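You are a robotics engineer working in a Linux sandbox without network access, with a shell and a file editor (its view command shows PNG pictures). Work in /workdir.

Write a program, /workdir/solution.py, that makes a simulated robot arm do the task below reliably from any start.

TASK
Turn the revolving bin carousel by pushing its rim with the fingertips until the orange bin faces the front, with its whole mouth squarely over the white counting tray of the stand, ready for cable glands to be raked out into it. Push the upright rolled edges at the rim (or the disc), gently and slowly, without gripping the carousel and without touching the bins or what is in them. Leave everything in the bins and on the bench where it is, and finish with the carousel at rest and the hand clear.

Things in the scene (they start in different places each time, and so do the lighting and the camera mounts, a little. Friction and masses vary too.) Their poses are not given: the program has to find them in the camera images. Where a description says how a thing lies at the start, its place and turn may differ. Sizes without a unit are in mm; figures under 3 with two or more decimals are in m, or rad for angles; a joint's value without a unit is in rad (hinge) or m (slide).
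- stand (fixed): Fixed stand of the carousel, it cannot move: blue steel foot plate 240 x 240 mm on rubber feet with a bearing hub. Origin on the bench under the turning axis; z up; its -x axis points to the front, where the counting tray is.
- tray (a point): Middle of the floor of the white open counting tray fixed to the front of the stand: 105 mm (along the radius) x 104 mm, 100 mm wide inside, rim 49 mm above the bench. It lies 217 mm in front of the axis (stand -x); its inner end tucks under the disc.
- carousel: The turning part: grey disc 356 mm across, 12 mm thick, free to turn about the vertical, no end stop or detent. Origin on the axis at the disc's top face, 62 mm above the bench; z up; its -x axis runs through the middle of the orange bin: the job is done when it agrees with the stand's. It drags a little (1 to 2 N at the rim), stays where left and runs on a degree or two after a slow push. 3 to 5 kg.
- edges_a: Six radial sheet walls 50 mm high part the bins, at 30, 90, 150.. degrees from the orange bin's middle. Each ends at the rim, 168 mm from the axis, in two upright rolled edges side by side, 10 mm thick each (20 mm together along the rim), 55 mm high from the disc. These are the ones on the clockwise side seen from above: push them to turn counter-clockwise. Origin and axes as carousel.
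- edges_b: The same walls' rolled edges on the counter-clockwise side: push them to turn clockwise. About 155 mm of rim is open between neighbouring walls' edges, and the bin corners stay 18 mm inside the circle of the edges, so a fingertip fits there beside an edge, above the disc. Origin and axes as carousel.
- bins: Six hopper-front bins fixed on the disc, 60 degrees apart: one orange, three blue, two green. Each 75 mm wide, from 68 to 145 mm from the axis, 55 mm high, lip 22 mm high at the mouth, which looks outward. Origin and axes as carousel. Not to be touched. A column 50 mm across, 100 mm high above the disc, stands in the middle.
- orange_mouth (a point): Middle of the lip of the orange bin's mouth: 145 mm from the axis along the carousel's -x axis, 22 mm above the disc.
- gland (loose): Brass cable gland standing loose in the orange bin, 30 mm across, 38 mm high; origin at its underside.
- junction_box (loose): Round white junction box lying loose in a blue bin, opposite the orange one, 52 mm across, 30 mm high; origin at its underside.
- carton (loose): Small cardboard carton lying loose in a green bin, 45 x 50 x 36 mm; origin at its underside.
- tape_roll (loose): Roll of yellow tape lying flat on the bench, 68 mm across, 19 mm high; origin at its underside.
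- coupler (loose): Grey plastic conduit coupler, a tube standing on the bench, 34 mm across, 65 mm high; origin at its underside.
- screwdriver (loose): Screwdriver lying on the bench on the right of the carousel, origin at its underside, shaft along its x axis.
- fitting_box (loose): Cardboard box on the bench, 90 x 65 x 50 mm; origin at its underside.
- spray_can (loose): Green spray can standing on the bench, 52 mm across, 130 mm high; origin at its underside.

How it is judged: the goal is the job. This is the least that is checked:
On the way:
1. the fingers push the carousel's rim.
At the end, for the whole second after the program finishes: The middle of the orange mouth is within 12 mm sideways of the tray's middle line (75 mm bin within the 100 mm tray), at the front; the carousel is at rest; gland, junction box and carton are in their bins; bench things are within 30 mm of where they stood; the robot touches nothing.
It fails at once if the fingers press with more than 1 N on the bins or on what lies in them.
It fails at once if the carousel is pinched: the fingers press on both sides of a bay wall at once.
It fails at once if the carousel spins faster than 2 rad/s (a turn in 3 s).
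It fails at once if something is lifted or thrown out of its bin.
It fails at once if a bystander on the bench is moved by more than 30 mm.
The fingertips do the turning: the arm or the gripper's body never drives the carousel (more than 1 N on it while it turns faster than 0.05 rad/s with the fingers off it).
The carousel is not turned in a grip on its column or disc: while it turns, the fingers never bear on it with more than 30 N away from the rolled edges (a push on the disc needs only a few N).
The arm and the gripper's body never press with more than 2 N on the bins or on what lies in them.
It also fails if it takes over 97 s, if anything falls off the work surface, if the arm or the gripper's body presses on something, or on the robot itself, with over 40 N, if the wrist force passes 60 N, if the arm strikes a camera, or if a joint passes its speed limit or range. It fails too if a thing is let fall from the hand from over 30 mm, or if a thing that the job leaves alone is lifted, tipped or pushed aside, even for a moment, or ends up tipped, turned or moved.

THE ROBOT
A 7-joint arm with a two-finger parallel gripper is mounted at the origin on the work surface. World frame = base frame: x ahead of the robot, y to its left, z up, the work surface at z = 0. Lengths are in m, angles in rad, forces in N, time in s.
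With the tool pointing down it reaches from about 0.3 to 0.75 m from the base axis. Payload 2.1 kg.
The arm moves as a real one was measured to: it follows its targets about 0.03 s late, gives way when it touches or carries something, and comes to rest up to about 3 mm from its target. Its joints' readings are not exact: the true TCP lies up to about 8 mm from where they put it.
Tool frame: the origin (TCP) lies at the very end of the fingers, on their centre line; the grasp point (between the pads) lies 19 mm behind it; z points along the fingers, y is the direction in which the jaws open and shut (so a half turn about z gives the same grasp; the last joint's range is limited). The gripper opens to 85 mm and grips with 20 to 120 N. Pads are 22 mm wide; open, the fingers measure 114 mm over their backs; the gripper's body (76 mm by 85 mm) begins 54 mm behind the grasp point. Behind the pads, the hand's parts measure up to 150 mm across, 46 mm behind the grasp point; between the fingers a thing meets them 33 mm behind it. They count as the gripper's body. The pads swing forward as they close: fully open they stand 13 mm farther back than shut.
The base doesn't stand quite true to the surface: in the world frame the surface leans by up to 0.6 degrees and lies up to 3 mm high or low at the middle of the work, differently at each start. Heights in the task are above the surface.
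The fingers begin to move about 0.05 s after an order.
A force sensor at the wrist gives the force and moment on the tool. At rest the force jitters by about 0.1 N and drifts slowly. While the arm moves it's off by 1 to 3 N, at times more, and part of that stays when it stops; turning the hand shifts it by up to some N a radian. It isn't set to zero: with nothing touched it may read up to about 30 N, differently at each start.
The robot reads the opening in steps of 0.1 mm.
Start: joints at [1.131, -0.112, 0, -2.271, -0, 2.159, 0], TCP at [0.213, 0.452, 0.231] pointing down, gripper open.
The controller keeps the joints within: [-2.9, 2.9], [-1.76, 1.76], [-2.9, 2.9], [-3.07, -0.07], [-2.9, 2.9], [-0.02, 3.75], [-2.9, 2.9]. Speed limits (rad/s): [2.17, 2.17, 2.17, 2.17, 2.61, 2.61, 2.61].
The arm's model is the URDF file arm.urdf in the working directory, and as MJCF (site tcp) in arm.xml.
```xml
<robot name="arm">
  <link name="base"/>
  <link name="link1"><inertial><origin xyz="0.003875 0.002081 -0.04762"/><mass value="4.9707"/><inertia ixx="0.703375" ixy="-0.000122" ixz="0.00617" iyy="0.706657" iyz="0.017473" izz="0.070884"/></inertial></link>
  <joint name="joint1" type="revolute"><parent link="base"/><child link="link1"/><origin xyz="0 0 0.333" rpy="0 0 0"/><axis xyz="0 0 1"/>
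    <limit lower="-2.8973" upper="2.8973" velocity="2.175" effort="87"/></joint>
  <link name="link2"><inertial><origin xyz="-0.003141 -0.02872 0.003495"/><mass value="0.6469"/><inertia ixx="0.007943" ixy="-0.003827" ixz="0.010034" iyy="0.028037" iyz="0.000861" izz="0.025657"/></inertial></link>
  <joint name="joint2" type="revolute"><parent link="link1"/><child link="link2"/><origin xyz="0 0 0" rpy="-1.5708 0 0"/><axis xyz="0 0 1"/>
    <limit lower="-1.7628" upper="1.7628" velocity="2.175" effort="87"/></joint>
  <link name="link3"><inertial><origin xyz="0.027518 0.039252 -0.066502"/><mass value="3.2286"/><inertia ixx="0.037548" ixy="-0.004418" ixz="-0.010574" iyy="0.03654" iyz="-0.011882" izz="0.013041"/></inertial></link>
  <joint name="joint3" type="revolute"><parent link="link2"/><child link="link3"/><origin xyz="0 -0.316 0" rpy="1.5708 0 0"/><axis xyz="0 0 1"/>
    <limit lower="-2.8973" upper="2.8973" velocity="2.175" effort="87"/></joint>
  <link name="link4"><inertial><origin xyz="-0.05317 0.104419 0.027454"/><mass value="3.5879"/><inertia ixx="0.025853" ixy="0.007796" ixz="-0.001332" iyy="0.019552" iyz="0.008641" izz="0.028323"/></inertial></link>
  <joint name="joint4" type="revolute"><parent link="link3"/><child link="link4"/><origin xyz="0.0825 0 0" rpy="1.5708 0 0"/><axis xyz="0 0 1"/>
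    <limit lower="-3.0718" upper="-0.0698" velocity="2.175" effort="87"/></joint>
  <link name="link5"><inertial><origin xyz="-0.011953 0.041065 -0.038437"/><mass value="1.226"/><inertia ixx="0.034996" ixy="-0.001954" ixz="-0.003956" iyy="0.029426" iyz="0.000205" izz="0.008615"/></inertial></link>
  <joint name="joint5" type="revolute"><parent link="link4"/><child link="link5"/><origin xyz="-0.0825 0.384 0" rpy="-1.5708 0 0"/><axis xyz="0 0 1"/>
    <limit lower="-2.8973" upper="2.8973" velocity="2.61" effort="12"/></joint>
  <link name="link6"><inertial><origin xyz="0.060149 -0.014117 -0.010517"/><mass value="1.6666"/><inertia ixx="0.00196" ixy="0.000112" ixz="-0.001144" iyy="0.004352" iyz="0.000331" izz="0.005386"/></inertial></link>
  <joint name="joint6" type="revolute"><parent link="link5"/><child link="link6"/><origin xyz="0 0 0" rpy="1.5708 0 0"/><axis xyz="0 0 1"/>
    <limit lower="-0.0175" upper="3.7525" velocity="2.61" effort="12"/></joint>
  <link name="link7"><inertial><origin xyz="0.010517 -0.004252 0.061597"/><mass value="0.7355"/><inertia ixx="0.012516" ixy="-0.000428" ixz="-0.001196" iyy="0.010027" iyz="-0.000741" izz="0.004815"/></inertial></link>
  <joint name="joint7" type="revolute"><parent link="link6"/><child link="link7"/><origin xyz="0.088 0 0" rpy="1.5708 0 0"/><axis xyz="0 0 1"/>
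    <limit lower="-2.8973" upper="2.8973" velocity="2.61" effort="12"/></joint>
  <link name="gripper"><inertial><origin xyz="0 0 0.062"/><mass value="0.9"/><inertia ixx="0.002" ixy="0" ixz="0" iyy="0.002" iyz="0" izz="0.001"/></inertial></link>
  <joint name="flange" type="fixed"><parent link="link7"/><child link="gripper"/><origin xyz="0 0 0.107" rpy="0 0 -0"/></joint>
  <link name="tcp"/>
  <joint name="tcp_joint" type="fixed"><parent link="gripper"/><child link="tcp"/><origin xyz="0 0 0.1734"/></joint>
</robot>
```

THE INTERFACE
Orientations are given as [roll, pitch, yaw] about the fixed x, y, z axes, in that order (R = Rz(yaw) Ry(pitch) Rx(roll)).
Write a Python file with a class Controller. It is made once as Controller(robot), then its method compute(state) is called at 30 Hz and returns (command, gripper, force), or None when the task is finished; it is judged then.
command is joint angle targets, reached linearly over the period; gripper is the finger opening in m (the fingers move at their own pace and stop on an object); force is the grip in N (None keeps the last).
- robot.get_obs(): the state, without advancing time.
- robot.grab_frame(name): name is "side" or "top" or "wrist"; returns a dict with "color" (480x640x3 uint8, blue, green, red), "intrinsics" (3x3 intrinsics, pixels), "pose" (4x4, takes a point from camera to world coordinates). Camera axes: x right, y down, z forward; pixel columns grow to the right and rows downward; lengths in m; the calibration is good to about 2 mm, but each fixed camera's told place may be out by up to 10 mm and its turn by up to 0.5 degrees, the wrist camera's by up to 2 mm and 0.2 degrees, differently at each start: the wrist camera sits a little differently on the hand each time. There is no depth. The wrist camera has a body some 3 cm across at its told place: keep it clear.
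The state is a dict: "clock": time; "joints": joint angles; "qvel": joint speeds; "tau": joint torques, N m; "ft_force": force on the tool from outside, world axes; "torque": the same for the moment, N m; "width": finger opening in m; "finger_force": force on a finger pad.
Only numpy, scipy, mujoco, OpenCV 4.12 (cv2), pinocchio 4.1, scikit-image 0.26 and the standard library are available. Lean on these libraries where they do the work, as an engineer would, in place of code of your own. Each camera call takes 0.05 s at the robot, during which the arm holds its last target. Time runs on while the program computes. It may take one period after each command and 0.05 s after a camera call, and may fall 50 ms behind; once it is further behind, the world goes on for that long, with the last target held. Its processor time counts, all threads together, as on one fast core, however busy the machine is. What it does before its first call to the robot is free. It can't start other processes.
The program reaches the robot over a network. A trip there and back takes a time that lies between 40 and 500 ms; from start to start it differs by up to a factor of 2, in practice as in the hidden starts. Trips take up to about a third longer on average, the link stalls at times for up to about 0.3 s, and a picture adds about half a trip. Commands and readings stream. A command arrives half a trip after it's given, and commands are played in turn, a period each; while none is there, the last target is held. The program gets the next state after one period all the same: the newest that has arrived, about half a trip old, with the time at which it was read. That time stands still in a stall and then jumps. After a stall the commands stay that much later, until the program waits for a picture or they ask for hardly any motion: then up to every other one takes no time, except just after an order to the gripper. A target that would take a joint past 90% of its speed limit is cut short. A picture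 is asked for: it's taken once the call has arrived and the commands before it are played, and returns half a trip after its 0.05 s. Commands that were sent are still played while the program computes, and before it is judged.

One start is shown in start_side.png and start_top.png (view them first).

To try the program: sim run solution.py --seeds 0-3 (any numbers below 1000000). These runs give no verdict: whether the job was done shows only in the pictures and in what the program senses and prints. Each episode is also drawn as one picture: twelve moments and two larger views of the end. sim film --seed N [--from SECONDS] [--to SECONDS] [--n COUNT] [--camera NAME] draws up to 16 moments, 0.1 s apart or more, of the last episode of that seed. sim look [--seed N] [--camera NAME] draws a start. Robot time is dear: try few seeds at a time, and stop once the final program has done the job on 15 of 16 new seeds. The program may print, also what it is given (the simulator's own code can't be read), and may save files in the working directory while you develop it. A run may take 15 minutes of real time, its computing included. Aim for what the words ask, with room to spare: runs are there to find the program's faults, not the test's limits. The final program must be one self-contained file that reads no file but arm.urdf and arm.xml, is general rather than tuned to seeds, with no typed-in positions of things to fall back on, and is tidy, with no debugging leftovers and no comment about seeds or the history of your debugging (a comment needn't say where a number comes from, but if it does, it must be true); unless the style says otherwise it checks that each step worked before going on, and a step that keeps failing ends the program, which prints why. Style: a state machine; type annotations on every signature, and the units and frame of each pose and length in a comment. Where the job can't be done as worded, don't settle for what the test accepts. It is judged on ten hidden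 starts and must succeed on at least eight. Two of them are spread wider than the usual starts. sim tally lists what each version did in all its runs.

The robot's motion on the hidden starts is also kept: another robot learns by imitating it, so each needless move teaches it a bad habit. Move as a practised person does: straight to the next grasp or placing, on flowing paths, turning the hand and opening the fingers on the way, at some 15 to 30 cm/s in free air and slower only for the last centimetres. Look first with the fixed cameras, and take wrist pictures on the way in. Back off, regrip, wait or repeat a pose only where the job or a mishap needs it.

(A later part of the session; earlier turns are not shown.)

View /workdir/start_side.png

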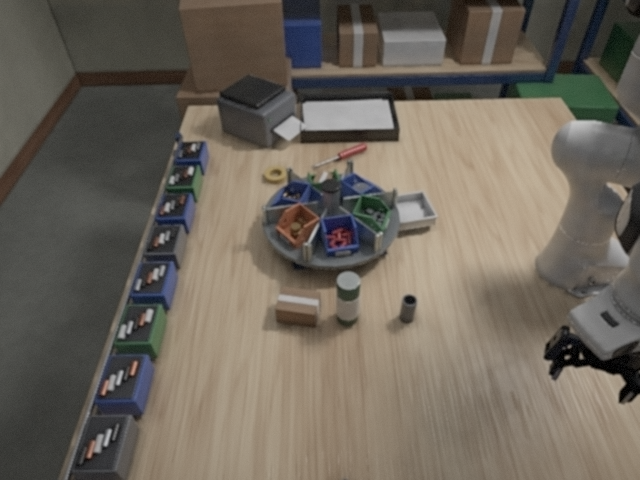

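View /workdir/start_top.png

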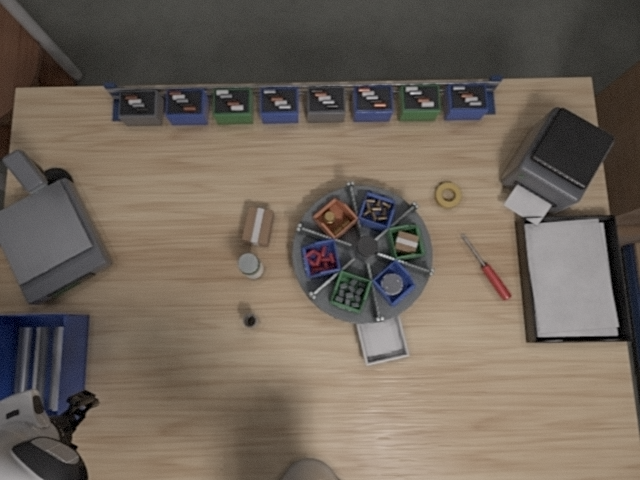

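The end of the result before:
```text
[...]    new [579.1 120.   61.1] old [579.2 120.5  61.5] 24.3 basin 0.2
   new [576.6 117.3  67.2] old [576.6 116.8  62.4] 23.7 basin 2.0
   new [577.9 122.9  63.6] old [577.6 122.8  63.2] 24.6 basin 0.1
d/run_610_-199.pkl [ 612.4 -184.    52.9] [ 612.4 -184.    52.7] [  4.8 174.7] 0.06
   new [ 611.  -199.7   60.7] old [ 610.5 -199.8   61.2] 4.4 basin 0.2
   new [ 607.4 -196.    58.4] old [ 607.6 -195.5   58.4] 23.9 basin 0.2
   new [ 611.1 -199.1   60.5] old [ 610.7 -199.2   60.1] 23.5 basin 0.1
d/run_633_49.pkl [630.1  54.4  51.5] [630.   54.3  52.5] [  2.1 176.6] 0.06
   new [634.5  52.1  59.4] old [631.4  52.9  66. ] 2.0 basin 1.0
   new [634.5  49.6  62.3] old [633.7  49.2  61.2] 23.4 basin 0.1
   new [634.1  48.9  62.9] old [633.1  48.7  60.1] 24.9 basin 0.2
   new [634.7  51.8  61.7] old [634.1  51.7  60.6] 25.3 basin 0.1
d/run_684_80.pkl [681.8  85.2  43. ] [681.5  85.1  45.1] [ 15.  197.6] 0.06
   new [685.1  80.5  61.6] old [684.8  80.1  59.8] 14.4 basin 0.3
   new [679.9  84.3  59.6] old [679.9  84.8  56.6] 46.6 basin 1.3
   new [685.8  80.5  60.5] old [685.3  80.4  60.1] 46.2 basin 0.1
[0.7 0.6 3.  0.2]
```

```bash
cd /workdir; sed -n 1,290p solution.py; awk 'length>110' solution.py; sim run solution.py --seeds 2000-2003
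```

```text
"""Turn the bin carousel with one fingertip until the orange bin faces the tray.

The top camera gives the turn that is needed. A wrist picture on the way in places
the carousel relative to the hand. The half-open fingers come down over the end of
one wall; the pad of the trailing finger walks its rolled edge round in a single arc
while the other finger stays clear, so nothing is gripped. The hand then lifts away
and the top camera checks the result.

Units are m, rad, s and N. Frames:
  world   the robot's base frame; a bearing is counter-clockwise from its x axis.
  spoke   (u, v, h): u outward along a bearing from the carousel's axis, v to the
          counter-clockwise side, h up from the disc's top face.
A "centre" is the world point (m) where the axis meets the disc's top face.
A "hand pose" is the world [x, y, z (m), yaw (rad)] of the TCP, tool pointing down.
"""
from collections import Counter, deque
from collections.abc import Generator
from enum import Enum, auto
from typing import Any, NamedTuple

import cv2
import mujoco
import numpy as np
from scipy.ndimage import gaussian_filter, gaussian_filter1d
from scipy.optimize import least_squares
from scipy.spatial.distance import cdist
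from scipy.spatial.transform import Rotation

# Carousel and tray: m, spoke frame.
DISC_HEIGHT = 0.062  # top face above the bench
DISC_RADIUS = 0.178
DISC_THICKNESS = 0.012
WALL_TOP = 0.050
EDGE_RADIUS = 0.168
EDGE_THICKNESS = 0.010
EDGE_TOP = 0.055
BIN_BACK, BIN_MOUTH = 0.068, 0.145
BIN_HALF_WIDTH = 0.0375
BIN_TOP, BIN_LIP = 0.055, 0.022
TRAY_NEAR, TRAY_FAR = 0.190, 0.262  # the stretch that is well clear of the disc
TRAY_HALF_WIDTH = 0.052  # to the middle of its side rims
TRAY_RIM = 0.049 - DISC_HEIGHT
BAY = np.pi / 3  # rad from one bin, or wall, to the next

# Vision.
WALL_SAMPLES = np.linspace(0.095, 0.160, 14)  # m, spoke u: where a wall stands free of the bins
FINE_STEP = np.radians(0.1)  # rad between the bearings that are tried
# Lowest and highest hue (degrees), and the least share of the bin that must have it.
# Orange needs more, as the brass and cardboard in other bins come close to it.
BIN_HUES = {"orange": (5, 35, 0.55), "green": (80, 170, 0.12), "blue": (205, 260, 0.12)}

# Hand: m, spoke frame of the pushed wall.
OPENING = 0.042
SLACK = OPENING / 2 - EDGE_THICKNESS  # from pad to rolled edge, with the hand centred on the wall
PUSH_RADIUS = 0.169
PUSH_HEIGHT = 0.030
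CLEAR_HEIGHT = 0.105
HOVER_HEIGHT = 0.155

# Motion.
PERIOD = 1 / 30  # s
TRAVEL_SPEED = 0.28  # m/s
VERTICAL_SPEED = 0.18  # m/s
WRIST_RATE = 1.4  # rad/s of the last joint
PUSH_RATE = 0.40  # rad/s of the carousel
MAX_REACH = 0.75  # m from the base axis
MAX_SWING = np.radians(125)  # of the hand round the rim, from the point nearest the robot
EASY_SWING = np.radians(60)
GRIP_FORCE = 20.0  # N

# Checks.
AIM_TOLERANCE = 0.005  # m of the orange mouth from the tray's middle line
BUMP_FORCE = 12.0  # N of change in the wrist force within a second
MAX_TRIES = 5

Command = tuple[np.ndarray, float, float]  # joint targets (rad), opening (m), grip (N)


class StepFailed(Exception):
    """A step's check did not pass."""


# ---------------------------------------------------------------- geometry

def wrap(angle: np.ndarray | float) -> np.ndarray | float:
    """The same angle (rad) within half a turn of zero."""
    return (angle + np.pi) % (2 * np.pi) - np.pi


def to_world(centre: np.ndarray, bearing: np.ndarray | float, u: np.ndarray | float,
             v: np.ndarray | float, h: np.ndarray | float) -> np.ndarray:
    """World points (m) of spoke coordinates (m) at a bearing (rad), all broadcast."""
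    cos, sin = np.cos(bearing), np.sin(bearing)
    return centre + np.stack(np.broadcast_arrays(u * cos - v * sin, u * sin + v * cos, h), -1)


# ---------------------------------------------------------------- vision

class View:
    """A calibrated picture that is read at world points."""

    def __init__(self, frame: dict[str, np.ndarray]) -> None:
        self.image = frame["color"].astype(np.float32)
        self.intrinsics = frame["intrinsics"]
        self.axes = frame["pose"][:3, :3]  # camera to world
        self.position = frame["pose"][:3, 3]  # m, world
        self.bench_warmth = float(np.percentile(warmth(self.image[::8, ::8]), 70))

    def colour(self, points: np.ndarray) -> np.ndarray:
        """Blue, green and red at world points (m); black outside the picture."""
        rays = (points - self.position) @ (self.axes @ self.intrinsics.T)
        pixels = (rays[..., :2] / rays[..., 2:]).astype(np.float32).reshape(len(points), -1, 2)
        return cv2.remap(self.image, pixels, None, cv2.INTER_LINEAR).reshape(points.shape)

    def greyness(self, points: np.ndarray) -> np.ndarray:
        """At world points (m): 0 for the bench's warm wood, up to 1 for colder colours."""
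        return np.clip((self.bench_warmth - warmth(self.colour(points))) / 0.10, 0, 1)


def warmth(colour: np.ndarray) -> np.ndarray:
    """Red over blue, nearly independent of the brightness."""
    return (colour[..., 2] - colour[..., 0]) / (colour.sum(-1) + 30)


def find_disc(view: View) -> np.ndarray:
    """Rough centre (m, world): where a grey ring of the disc's size has wood all round it."""
    cell = 0.004  # m
    x, y = np.meshgrid(np.arange(0.15, 1.0, cell), np.arange(-0.6, 0.6, cell))
    plane = np.stack([x, y, np.full_like(x, DISC_HEIGHT)], -1)
    steps = np.arange(-52, 53) * cell
    beyond = np.hypot(*np.meshgrid(steps, steps)) - DISC_RADIUS
    inside, outside = (-0.027 < beyond) & (beyond < 0), (0 < beyond) & (beyond < 0.027)
    match = cv2.filter2D(view.greyness(plane), -1, inside / inside.sum() - outside / outside.sum())
    if match.max() < 0.35:
        raise StepFailed("the carousel is not in the top picture")
    return plane.reshape(-1, 3)[match.argmax()]


def trace_rim(view: View, centre: np.ndarray, span: float) -> tuple[np.ndarray, np.ndarray]:
    """World points (m) on the disc's outline, sought within span (m) of it, and their weights.

    Where the camera sees the disc's side, the change of colour may be at its upper or
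    lower edge, so those points are put half way down and count for less.
    """
    bearings = np.radians(np.arange(0, 360, 2))[:, None]
    eye = view.position - centre
    overhang = np.maximum(eye[0] * np.cos(bearings) + eye[1] * np.sin(bearings) - DISC_RADIUS, 0)
    side = DISC_THICKNESS * overhang / eye[2]  # m, how wide the disc's side looks
    radii, pitch = np.linspace(DISC_RADIUS - span, DISC_RADIUS + span, 81, retstep=True)
    scans = to_world(centre, bearings, radii, 0.0, -DISC_THICKNESS / 2 * (side > 0))
    pixel = np.linalg.norm(eye) / view.intrinsics[0, 0]  # m on the disc
    blur = (span / 20 + 1.5 * pixel) / pitch
    slope = gaussian_filter1d(view.greyness(scans), blur, order=1, mode="nearest")
    drop = -slope * blur * np.sqrt(2 * np.pi)
    lit = view.colour(scans[:, 30:]).max(-1).min(-1) > 25  # not the black hand, nor off the picture
    found = lit & (drop.max(1) > 0.3)
    if found.sum() < 20:
        raise StepFailed("too little of the disc's outline is in view")
    return scans[found, drop[found].argmax(1)], 0.0007 / (pixel + side[found, 0] / 3)


def line_contrast(view: View, centre: np.ndarray, bearing: np.ndarray, u: np.ndarray,
                  v: np.ndarray | float, h: float) -> np.ndarray:
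    """0 to 1: how plainly a thin bright line runs along u, at spoke points (m) and bearings (rad)."""
    def blue(*offsets: float) -> np.ndarray:
        return np.mean([view.colour(to_world(centre, bearing, u, v + dv, h))[..., 0] for dv in offsets], 0)

    line = blue(-0.001, 0.0, 0.001)
    flanks = np.maximum(blue(-0.005, -0.003), blue(0.003, 0.005))
    return np.tanh(3 * np.maximum(line - flanks, 0) / (line + 20))


def find_wall(view: View, centre: np.ndarray) -> float:
    """Bearing (rad) of one of the walls round a centre (m, world), from their shiny tops."""
    bearings = np.arange(0, BAY, FINE_STEP)
    walls = (bearings + BAY * np.arange(6)[:, None])[..., None]
    score = line_contrast(view, centre, walls, WALL_SAMPLES, 0.0, WALL_TOP).mean(2).sum(0)
    score = gaussian_filter1d(score, 3, mode="wrap")
    if score.max() < 0.15 + np.median(score):
        raise StepFailed("the carousel's walls do not show in the picture")
    return float(bearings[score.argmax()])


def trace_walls(view: View, centre: np.ndarray, wall: float) -> np.ndarray:
    """World points (m) on the walls' tops, given the rough centre (m) and bearing (rad) of one."""
    walls = wall + BAY * np.arange(6)[:, None]
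    across = np.linspace(-0.010, 0.010, 81)  # m
    contrast = line_contrast(view, centre, walls[..., None], WALL_SAMPLES[:, None], across, WALL_TOP)
    contrast = gaussian_filter(contrast, (0, 0.7, 3))
    points = to_world(centre, walls, WALL_SAMPLES, across[contrast.argmax(2)], WALL_TOP)
    bright = view.colour(points)[..., 0] > 70  # unlike the glints on the black hand
    return points[bright & (contrast.max(2) > 0.2)]


def adjust(view: View, centre: np.ndarray, wall: float, rim: np.ndarray,
           rim_weights: np.ndarray | float, tops: np.ndarray, height_weight: float) -> tuple[np.ndarray, float]:
    """Centre (m, world) and wall bearing (rad), adjusted to traced rim and wall points (m, world).

    height_weight is how hard the centre is held to its nominal height.
    """
    def seen(points: np.ndarray, guess: np.ndarray) -> np.ndarray:
        """The points slid along their rays to suit the guessed height, as x + iy (m) from its axis."""
        rays = points - view.position
        return (points + rays * (guess[2] - centre[2]) / rays[:, 2:] - guess[:3]) @ [1, 1j, 0]

    def misfit(guess: np.ndarray) -> np.ndarray:
        spokes = seen(tops, guess)
        rim_misses = np.abs(seen(rim, guess)) - DISC_RADIUS
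        wall_misses = np.abs(spokes) * wrap(6 * (np.angle(spokes) - guess[3])) / 6
        priors = [height_weight * (guess[2] - DISC_HEIGHT), 0.01 * (guess[3] - wall)]
        return np.concatenate([rim_weights * rim_misses, 1.5 * wall_misses, priors])

    best = np.append(centre, wall)
    for loss in ("soft_l1", "cauchy"):
        best = least_squares(misfit, best, loss=loss, f_scale=0.001, x_scale=[1, 1, 1, 6], ftol=1e-4).x
    if np.sum(np.abs(np.abs(seen(rim, best)) - DISC_RADIUS) < 0.003) < 20:
        raise StepFailed("the outline in the picture does not fit the disc")
    return best[:3], float(best[3])


def fit_disc(view: View, centre: np.ndarray) -> np.ndarray:
    """Centre (m, world) from the disc's outline alone, given one that may be 30 mm out."""
    for span, height_weight in ((0.040, 30.0), (0.015, 0.1)):
        rim, _ = trace_rim(view, centre, span)
        centre, _ = adjust(view, centre, 0.0, rim, 1.0, np.empty((0, 3)), height_weight)
    return centre


def fit_carousel(view: View, centre: np.ndarray, wall: float) -> tuple[np.ndarray, float]:
    """Centre (m, world) and wall bearing (rad) from outline and walls, given close ones."""
    rim, weights = trace_rim(view, centre, 0.012)
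    # The rolled edges mirror the wood, so the outline is not trusted where they stand before it.
    walls = wall + BAY * np.arange(6)[:, None]
    rays = to_world(centre, walls, EDGE_RADIUS, 0.0, np.linspace(0, EDGE_TOP, 12)) - view.position
    covered = view.position + rays * (centre[2] - view.position[2]) / rays[..., 2:]
    weights *= cdist(rim[:, :2], covered.reshape(-1, 3)[:, :2]).min(1) > 1.3 * EDGE_THICKNESS
    return adjust(view, centre, wall, rim, weights, trace_walls(view, centre, wall), 0.1)


def find_tray(view: View, centre: np.ndarray) -> float:
    """Bearing (rad) of the tray's middle line: the white patch by the disc, then its side rims."""
    bearings = np.radians(np.arange(360))
    along = np.linspace(TRAY_NEAR, TRAY_FAR, 20)
    across = np.linspace(-TRAY_HALF_WIDTH, TRAY_HALF_WIDTH, 20)
    patch = view.colour(to_world(centre, bearings[:, None, None], along[::2, None], across, TRAY_RIM))
    white = (2 * patch[..., 0] - patch[..., 2]).mean((1, 2))
    bearings = bearings[white.argmax()] + np.arange(-0.09, 0.09, FINE_STEP)
    score = sum(line_contrast(view, centre, bearings[:, None], along, v, TRAY_RIM).mean(1)
                for v in (-TRAY_HALF_WIDTH, TRAY_HALF_WIDTH))
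    score = gaussian_filter1d(score, 3)
    if score.max() < 0.1:
        raise StepFailed("the tray does not show in the top picture")
    return float(bearings[score.argmax()])


def find_bins(view: View, centre: np.ndarray) -> tuple[float, list[str | None]]:
    """Bearing (rad) of one bin, and the bins' colours counter-clockwise from it (None if hidden)."""
    first = find_wall(view, centre) + BAY / 2
    bearings = first + BAY * np.arange(6)[:, None, None]
    along = np.linspace(BIN_BACK, BIN_MOUTH, 30)[:, None]
    across = np.linspace(-BIN_HALF_WIDTH, BIN_HALF_WIDTH, 30)
    patches = view.colour(to_world(centre, bearings, along, across, (BIN_TOP + BIN_LIP) / 2))
    hue, saturation, value = cv2.split(cv2.cvtColor(patches.reshape(6, -1, 3) / 255, cv2.COLOR_BGR2HSV))
    vivid = (saturation > 0.17) & (value > 0.10)
    shares = {name: (vivid & (low < hue) & (hue < high)).mean(1) for name, (low, high, _) in BIN_HUES.items()}
    return first, [next((name for name, (_, _, least) in BIN_HUES.items() if shares[name][k] > least), None)
                   for k in range(6)]


def find_orange(colours: list[str | None], first: float, order: list[str | None],
                expected: float) -> float:
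    """Bearing (rad) of the orange bin, which the arm may hide, from the bins that show.

    colours run counter-clockwise from the bearing first (rad), order from the orange bin.
    Of equally good matches, the one nearest the expected bearing (rad) is taken.
    """
    def mismatches(shift: int) -> int:
        seen = colours[shift:] + colours[:shift]
        return sum(a != b for a, b in zip(seen, order) if a and b)

    if colours.count(None) > 4:
        raise StepFailed("too few bins show in the top picture")
    best = min(range(6), key=lambda k: (mismatches(k), abs(wrap(first + k * BAY - expected))))
    return first + best * BAY


# ---------------------------------------------------------------- motion

class Arm:
    """Kinematics of the arm with the tool pointing down and the elbow up."""
           rim_weights: np.ndarray | float, tops: np.ndarray, height_weight: float) -> tuple[np.ndarray, float]:
seed 2000: ran (14.52 s)
  peaks (forces smoothed over 0.04 s; joint_speed as a share of its limit): {'wrist_N': 2.25, 'joint_speed': 0.32}
  printed:
    the orange bin is -154.7 degrees from the tray
    the orange bin is +0.9 degrees from the tray
    done
seed 2001: ran (11.75 s)
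  peaks (forces smoothed over 0.04 s; joint_speed as a share of its limit): {'wrist_N': 2.11, 'joint_speed': 0.32}
  printed:
    the orange bin is +100.9 degrees from the tray
    the orange bin is +0.4 degrees from the tray
    done
seed 2002: ran (11.49 s)
  peaks (forces smoothed over 0.04 s; joint_speed as a share of its limit): {'wrist_N': 2.12, 'joint_speed': 0.3}
  printed:
    the orange bin is -88.2 degrees from the tray
    the orange bin is -0.5 degrees from the tray
    done
seed 2003: ran (12.64 s)
  peaks (forces smoothed over 0.04 s; joint_speed as a share of its limit): {'wrist_N': 2.35, 'joint_speed': 0.37}
  printed:
    the orange bin is -106.9 degrees from the tray
    the orange bin is +1.8 degrees from the tray
    done
seed 2000 drawn, picture: /workdir/pics/film_17_2000.png
seed 2001 drawn, picture: /workdir/pics/film_17_2001.png
seed 2002 drawn, picture: /workdir/pics/film_17_2002.png
seed 2003 drawn, picture: /workdir/pics/film_17_2003.png
4 run
```

```bash
cd /workdir; sim run solution.py --seeds 2004-2009 | grep -v drawn
```

View /workdir/pics/film_17_2003.png

```text
seed 2004: ran (14.82 s)
  peaks (forces smoothed over 0.04 s; joint_speed as a share of its limit): {'wrist_N': 2.09, 'joint_speed': 0.35}
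  printed:
    the orange bin is +166.5 degrees from the tray
    the orange bin is -0.3 degrees from the tray
    done
seed 2005: ran (12.87 s)
  peaks (forces smoothed over 0.04 s; joint_speed as a share of its limit): {'wrist_N': 2.22, 'joint_speed': 0.5}
  printed:
    the orange bin is +129.1 degrees from the tray
    the orange bin is +0.6 degrees from the tray
    done
seed 2006: ran (14.9 s)
  peaks (forces smoothed over 0.04 s; joint_speed as a share of its limit): {'wrist_N': 6.36, 'joint_speed': 0.37}
  printed:
    the orange bin is -154.8 degrees from the tray
    the orange bin is +1.0 degrees from the tray
    done
seed 2007: ran (11.05 s)
  peaks (forces smoothed over 0.04 s; joint_speed as a share of its limit): {'wrist_N': 1.98, 'joint_speed': 0.31}
  printed:
    the orange bin is -68.1 degrees from the tray
    the orange bin is +0.0 degrees from the tray
    done
seed 2008: ran (9.62 s, 0.05 s of it while the program computed)
  peaks (forces smoothed over 0.04 s; joint_speed as a share of its limit): {'wrist_N': 2.03, 'joint_speed': 0.38}
  printed:
    the orange bin is +57.5 degrees from the tray
    the orange bin is +0.4 degrees from the tray
    done
seed 2009: ran (13.49 s, 0.05 s of it while the program computed)
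  peaks (forces smoothed over 0.04 s; joint_speed as a share of its limit): {'wrist_N': 2.16, 'joint_speed': 0.36}
  printed:
    the orange bin is -122.6 degrees from the tray
    the orange bin is +1.4 degrees from the tray
    done
6 run
```

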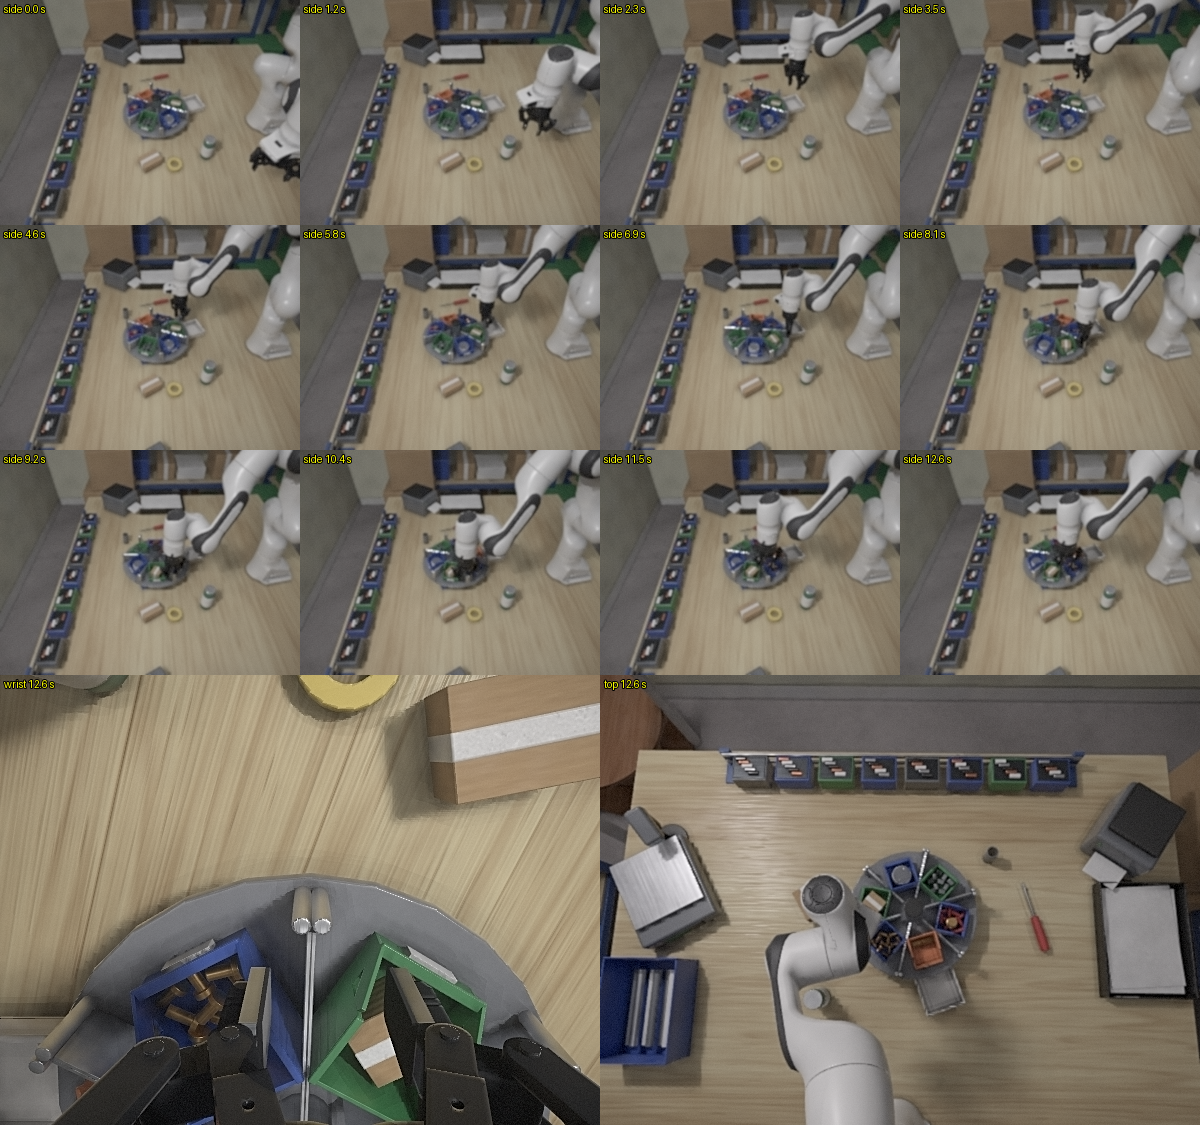

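```bash
cd /workdir; cp $(sim film --seed 2006 --from 4 --to 14.5 --n 16 --camera wrist | awk '{print $2}') f2006.png; sim run solution.py --seeds 2010-2015 | grep -v drawn; sim tally
python - <<'E'
import cv2,glob,numpy as np
T=[]
for s in range(2000,2016):
    im=cv2.imread(glob.glob(f'pics/film_*_{s}.png')[0])
    a=cv2.resize(im[55:205,70:250],(240,200));b=cv2.resize(im[505:655,970:1150],(240,200));c=cv2.resize(im[800:1040,760:1040],(480,400))[30:]
    t=np.vstack([np.hstack([a,b]),c]);cv2.putText(t,str(s),(5,225),0,.7,(0,255,255),2);T.append(t)
for k in (0,1): cv2.imwrite(f'end{k}.png',np.vstack([np.hstack(T[8*k+4*i:8*k+4*i+4]) for i in (0,1)]))
E
```

View /workdir/f2006.png

View /workdir/end0.png

View /workdir/end1.png

```text
seed 2010: ran (10.72 s, 0.06 s of it while the program computed)
  peaks (forces smoothed over 0.04 s; joint_speed as a share of its limit): {'wrist_N': 4.63, 'joint_speed': 0.53}
  printed:
    the orange bin is +77.4 degrees from the tray
    the orange bin is +1.8 degrees from the tray
    done
seed 2011: ran (10.34 s)
  peaks (forces smoothed over 0.04 s; joint_speed as a share of its limit): {'wrist_N': 2.16, 'joint_speed': 0.29}
  printed:
    the orange bin is +68.5 degrees from the tray
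    the orange bin is +0.9 degrees from the tray
    done
seed 2012: ran (15.03 s)
  peaks (forces smoothed over 0.04 s; joint_speed as a share of its limit): {'wrist_N': 2.16, 'joint_speed': 0.33}
  printed:
    the orange bin is -161.1 degrees from the tray
    the orange bin is +1.0 degrees from the tray
    done
seed 2013: ran (9.81 s)
  peaks (forces smoothed over 0.04 s; joint_speed as a share of its limit): {'wrist_N': 2.15, 'joint_speed': 0.31}
  printed:
    the orange bin is +53.2 degrees from the tray
    the orange bin is +0.6 degrees from the tray
    done
seed 2014: ran (12.17 s)
  peaks (forces smoothed over 0.04 s; joint_speed as a share of its limit): {'wrist_N': 3.95, 'joint_speed': 0.45}
  printed:
    the orange bin is +105.8 degrees from the tray
    the orange bin is +1.0 degrees from the tray
    done
seed 2015: ran (11.0 s)
  peaks (forces smoothed over 0.04 s; joint_speed as a share of its limit): {'wrist_N': 2.1, 'joint_speed': 0.31}
  printed:
    the orange bin is +78.2 degrees from the tray
    the orange bin is -0.2 degrees from the tray
    done
6 run
version 1, grab.py: 2 runs, on seeds 0-1; peak wrist force 0 N, highest fall 0 mm, largest shift of a thing to be left alone 0 mm
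version 2, hover.py: 3 runs, on seeds 1-3; peak wrist force 2 N, highest fall 0 mm, largest shift of a thing to be left alone 0 mm
version 3, dev.py: 3 runs, on seeds 0-2; peak wrist force 2 N, highest fall 0 mm, largest shift of a thing to be left alone 0 mm
version 4, dev.py: 4 runs, on seeds 109,128,136,138; peak wrist force 4 N, highest fall 0 mm, largest shift of a thing to be left alone 0 mm
version 5, short.py: 1 runs, on seeds 107; peak wrist force 2 N, highest fall 0 mm, largest shift of a thing to be left alone 0 mm
version 6, solution.py as it stands: 16 runs, on seeds 2000-2015; peak wrist force 6 N, highest fall 0 mm, largest shift of a thing to be left alone 0 mm
```

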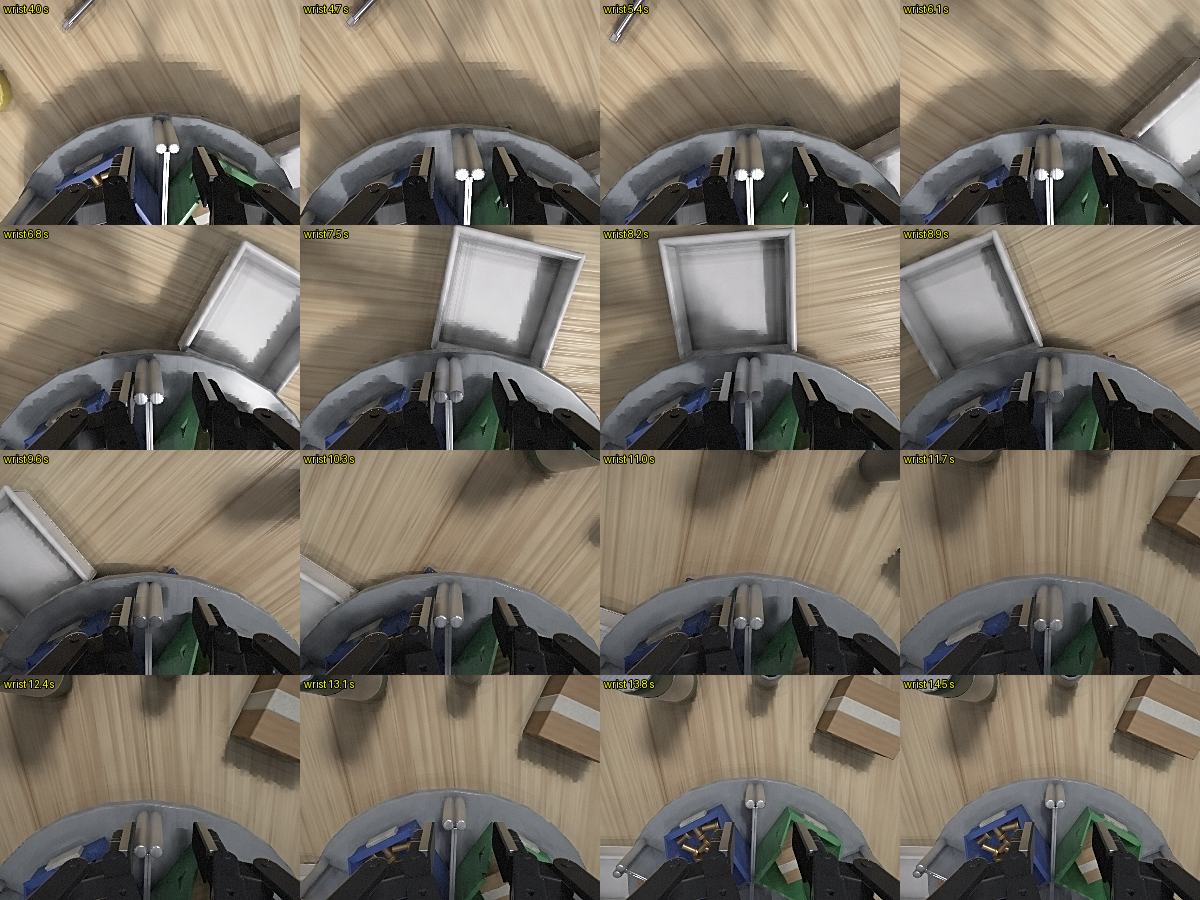

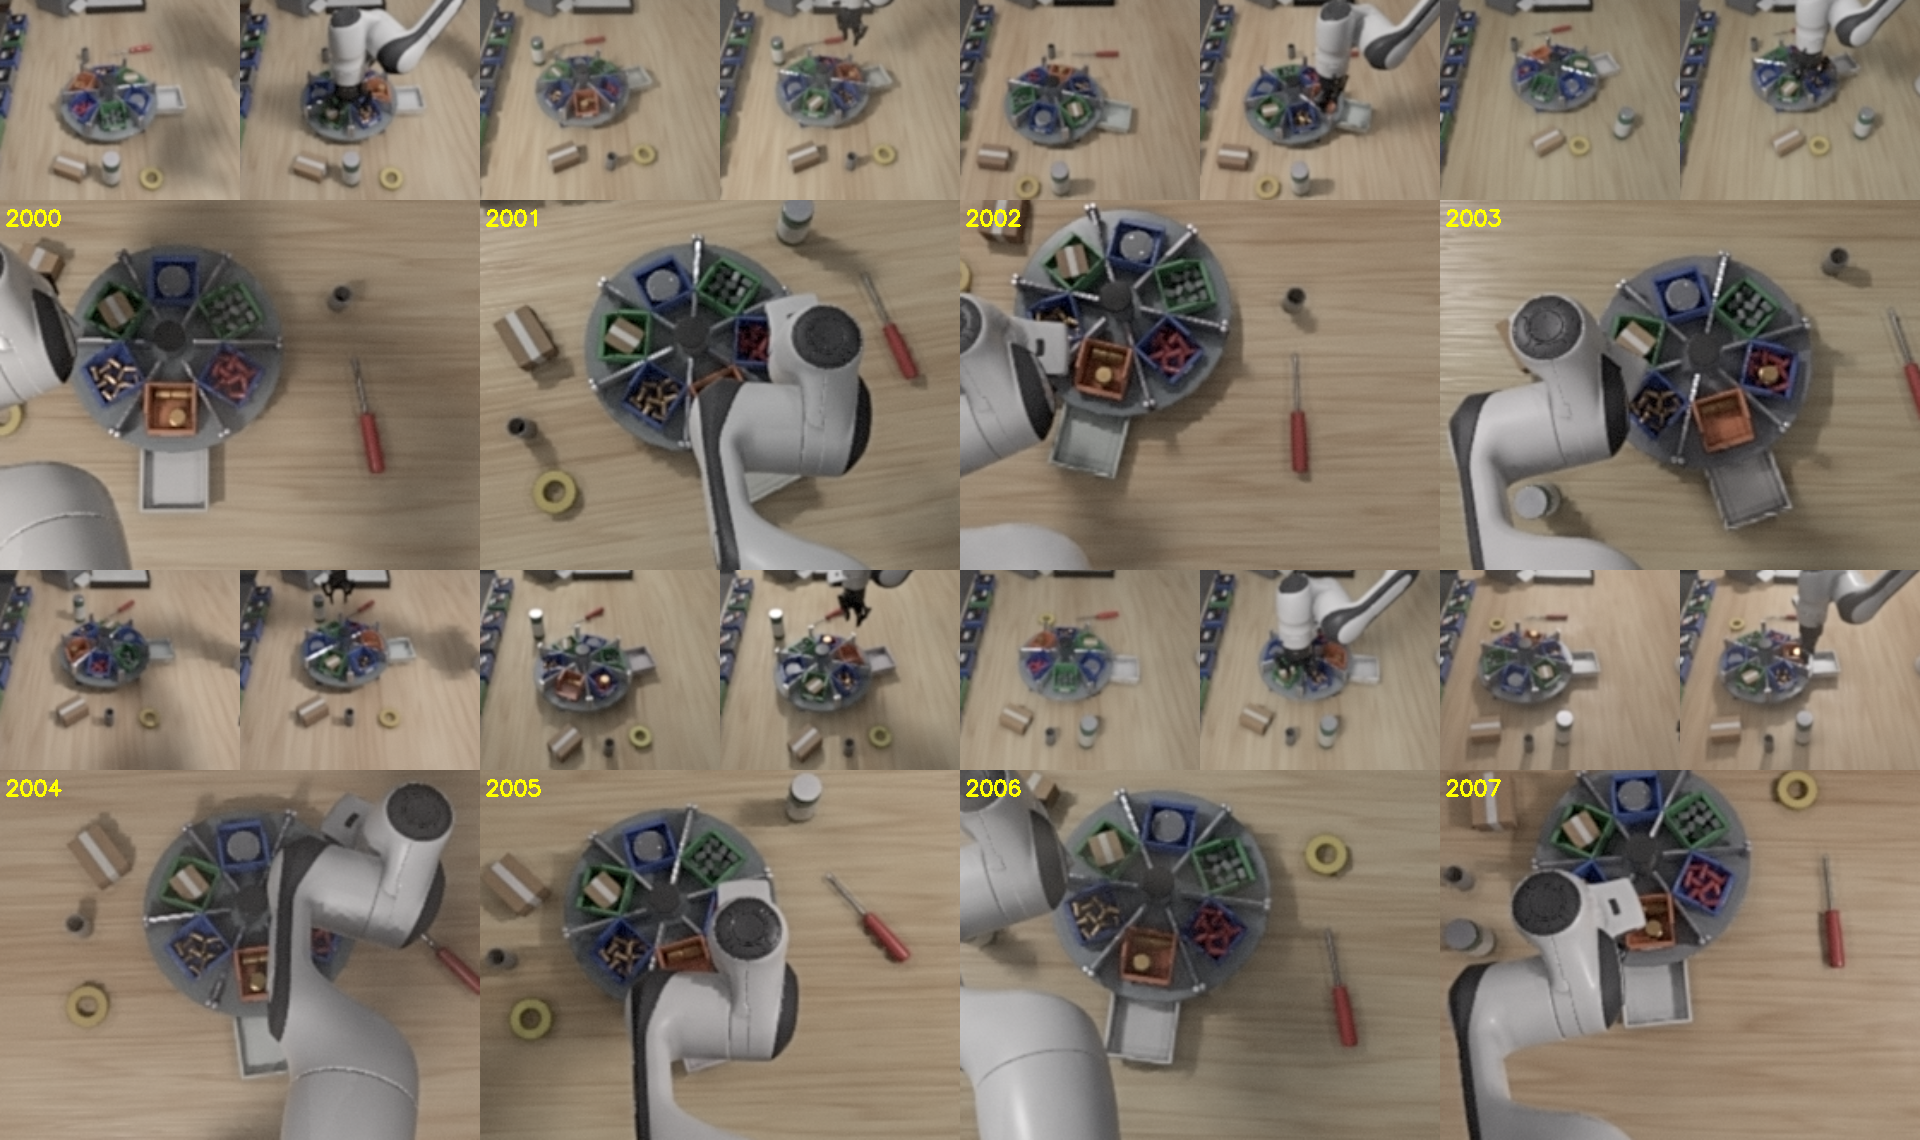

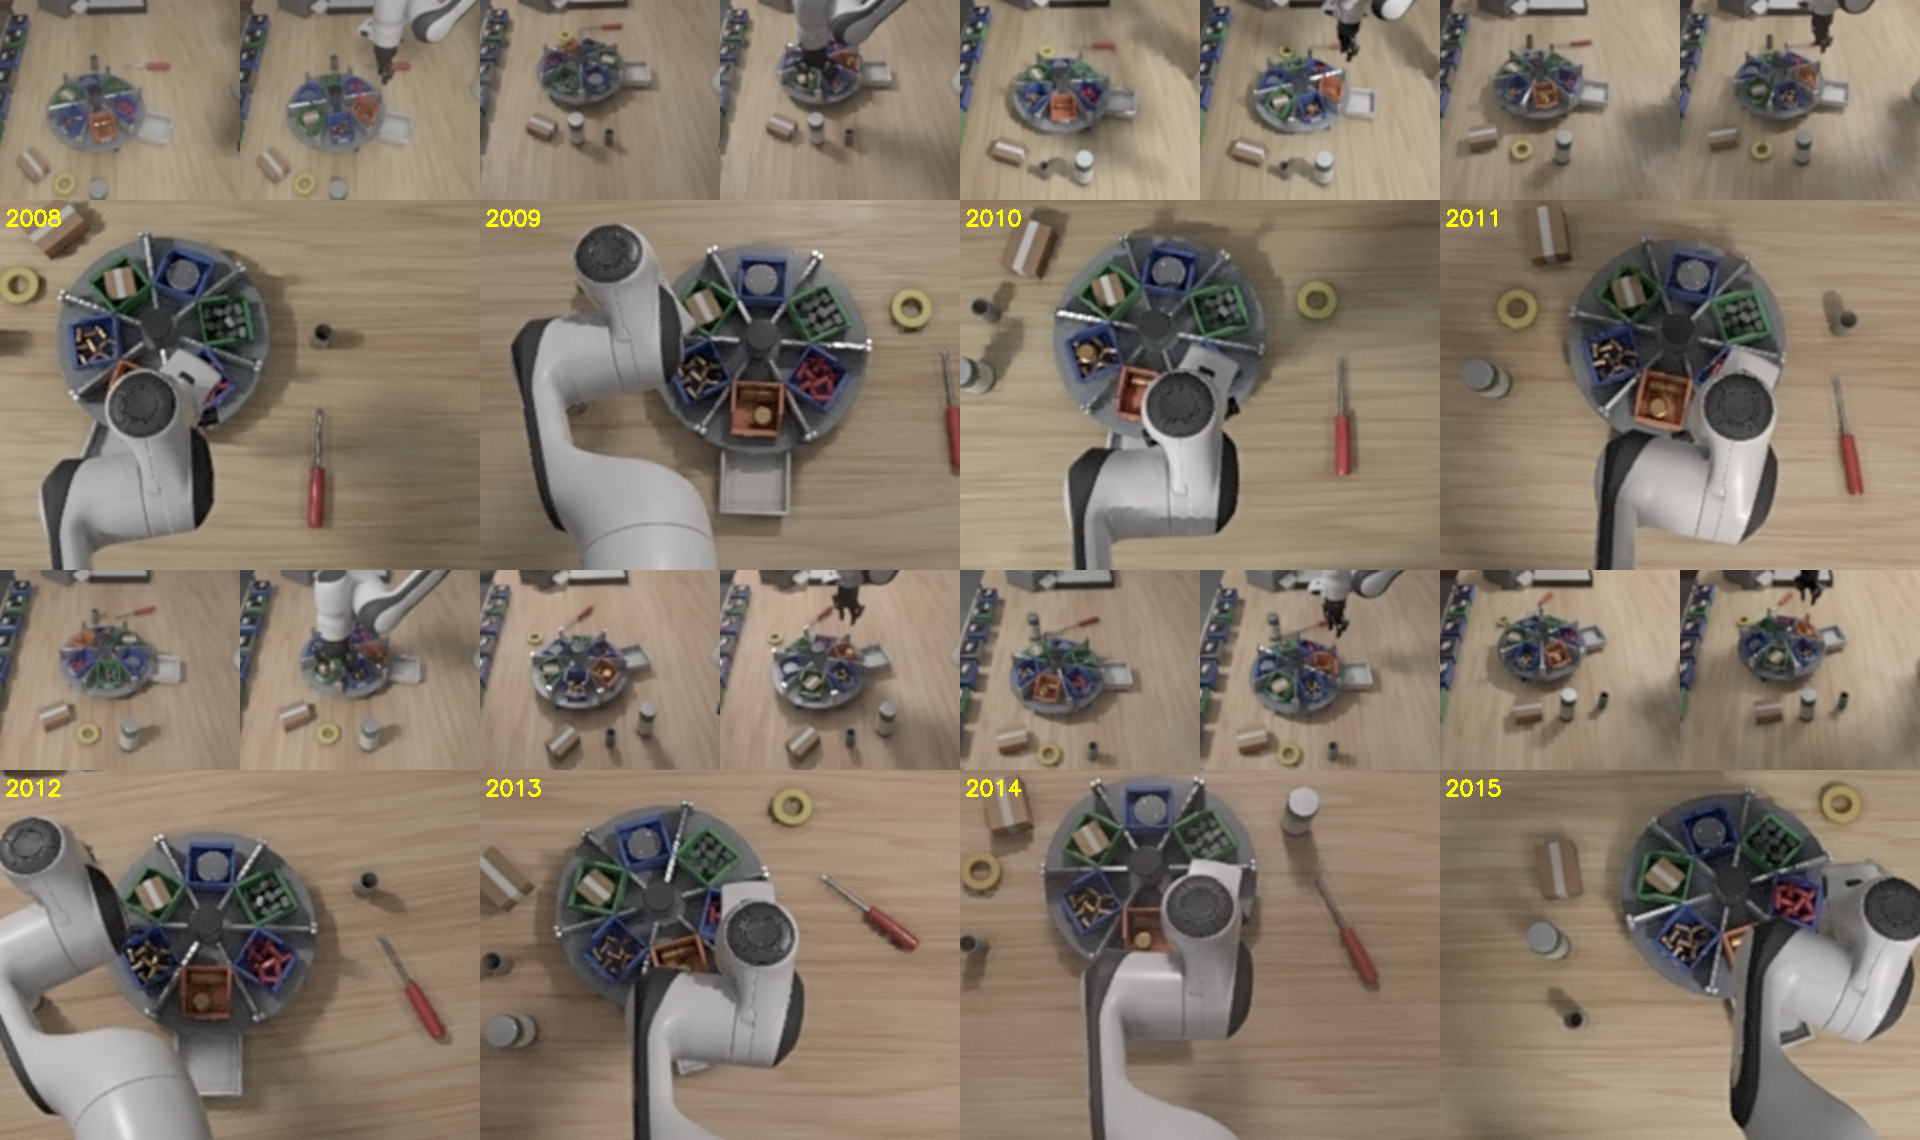

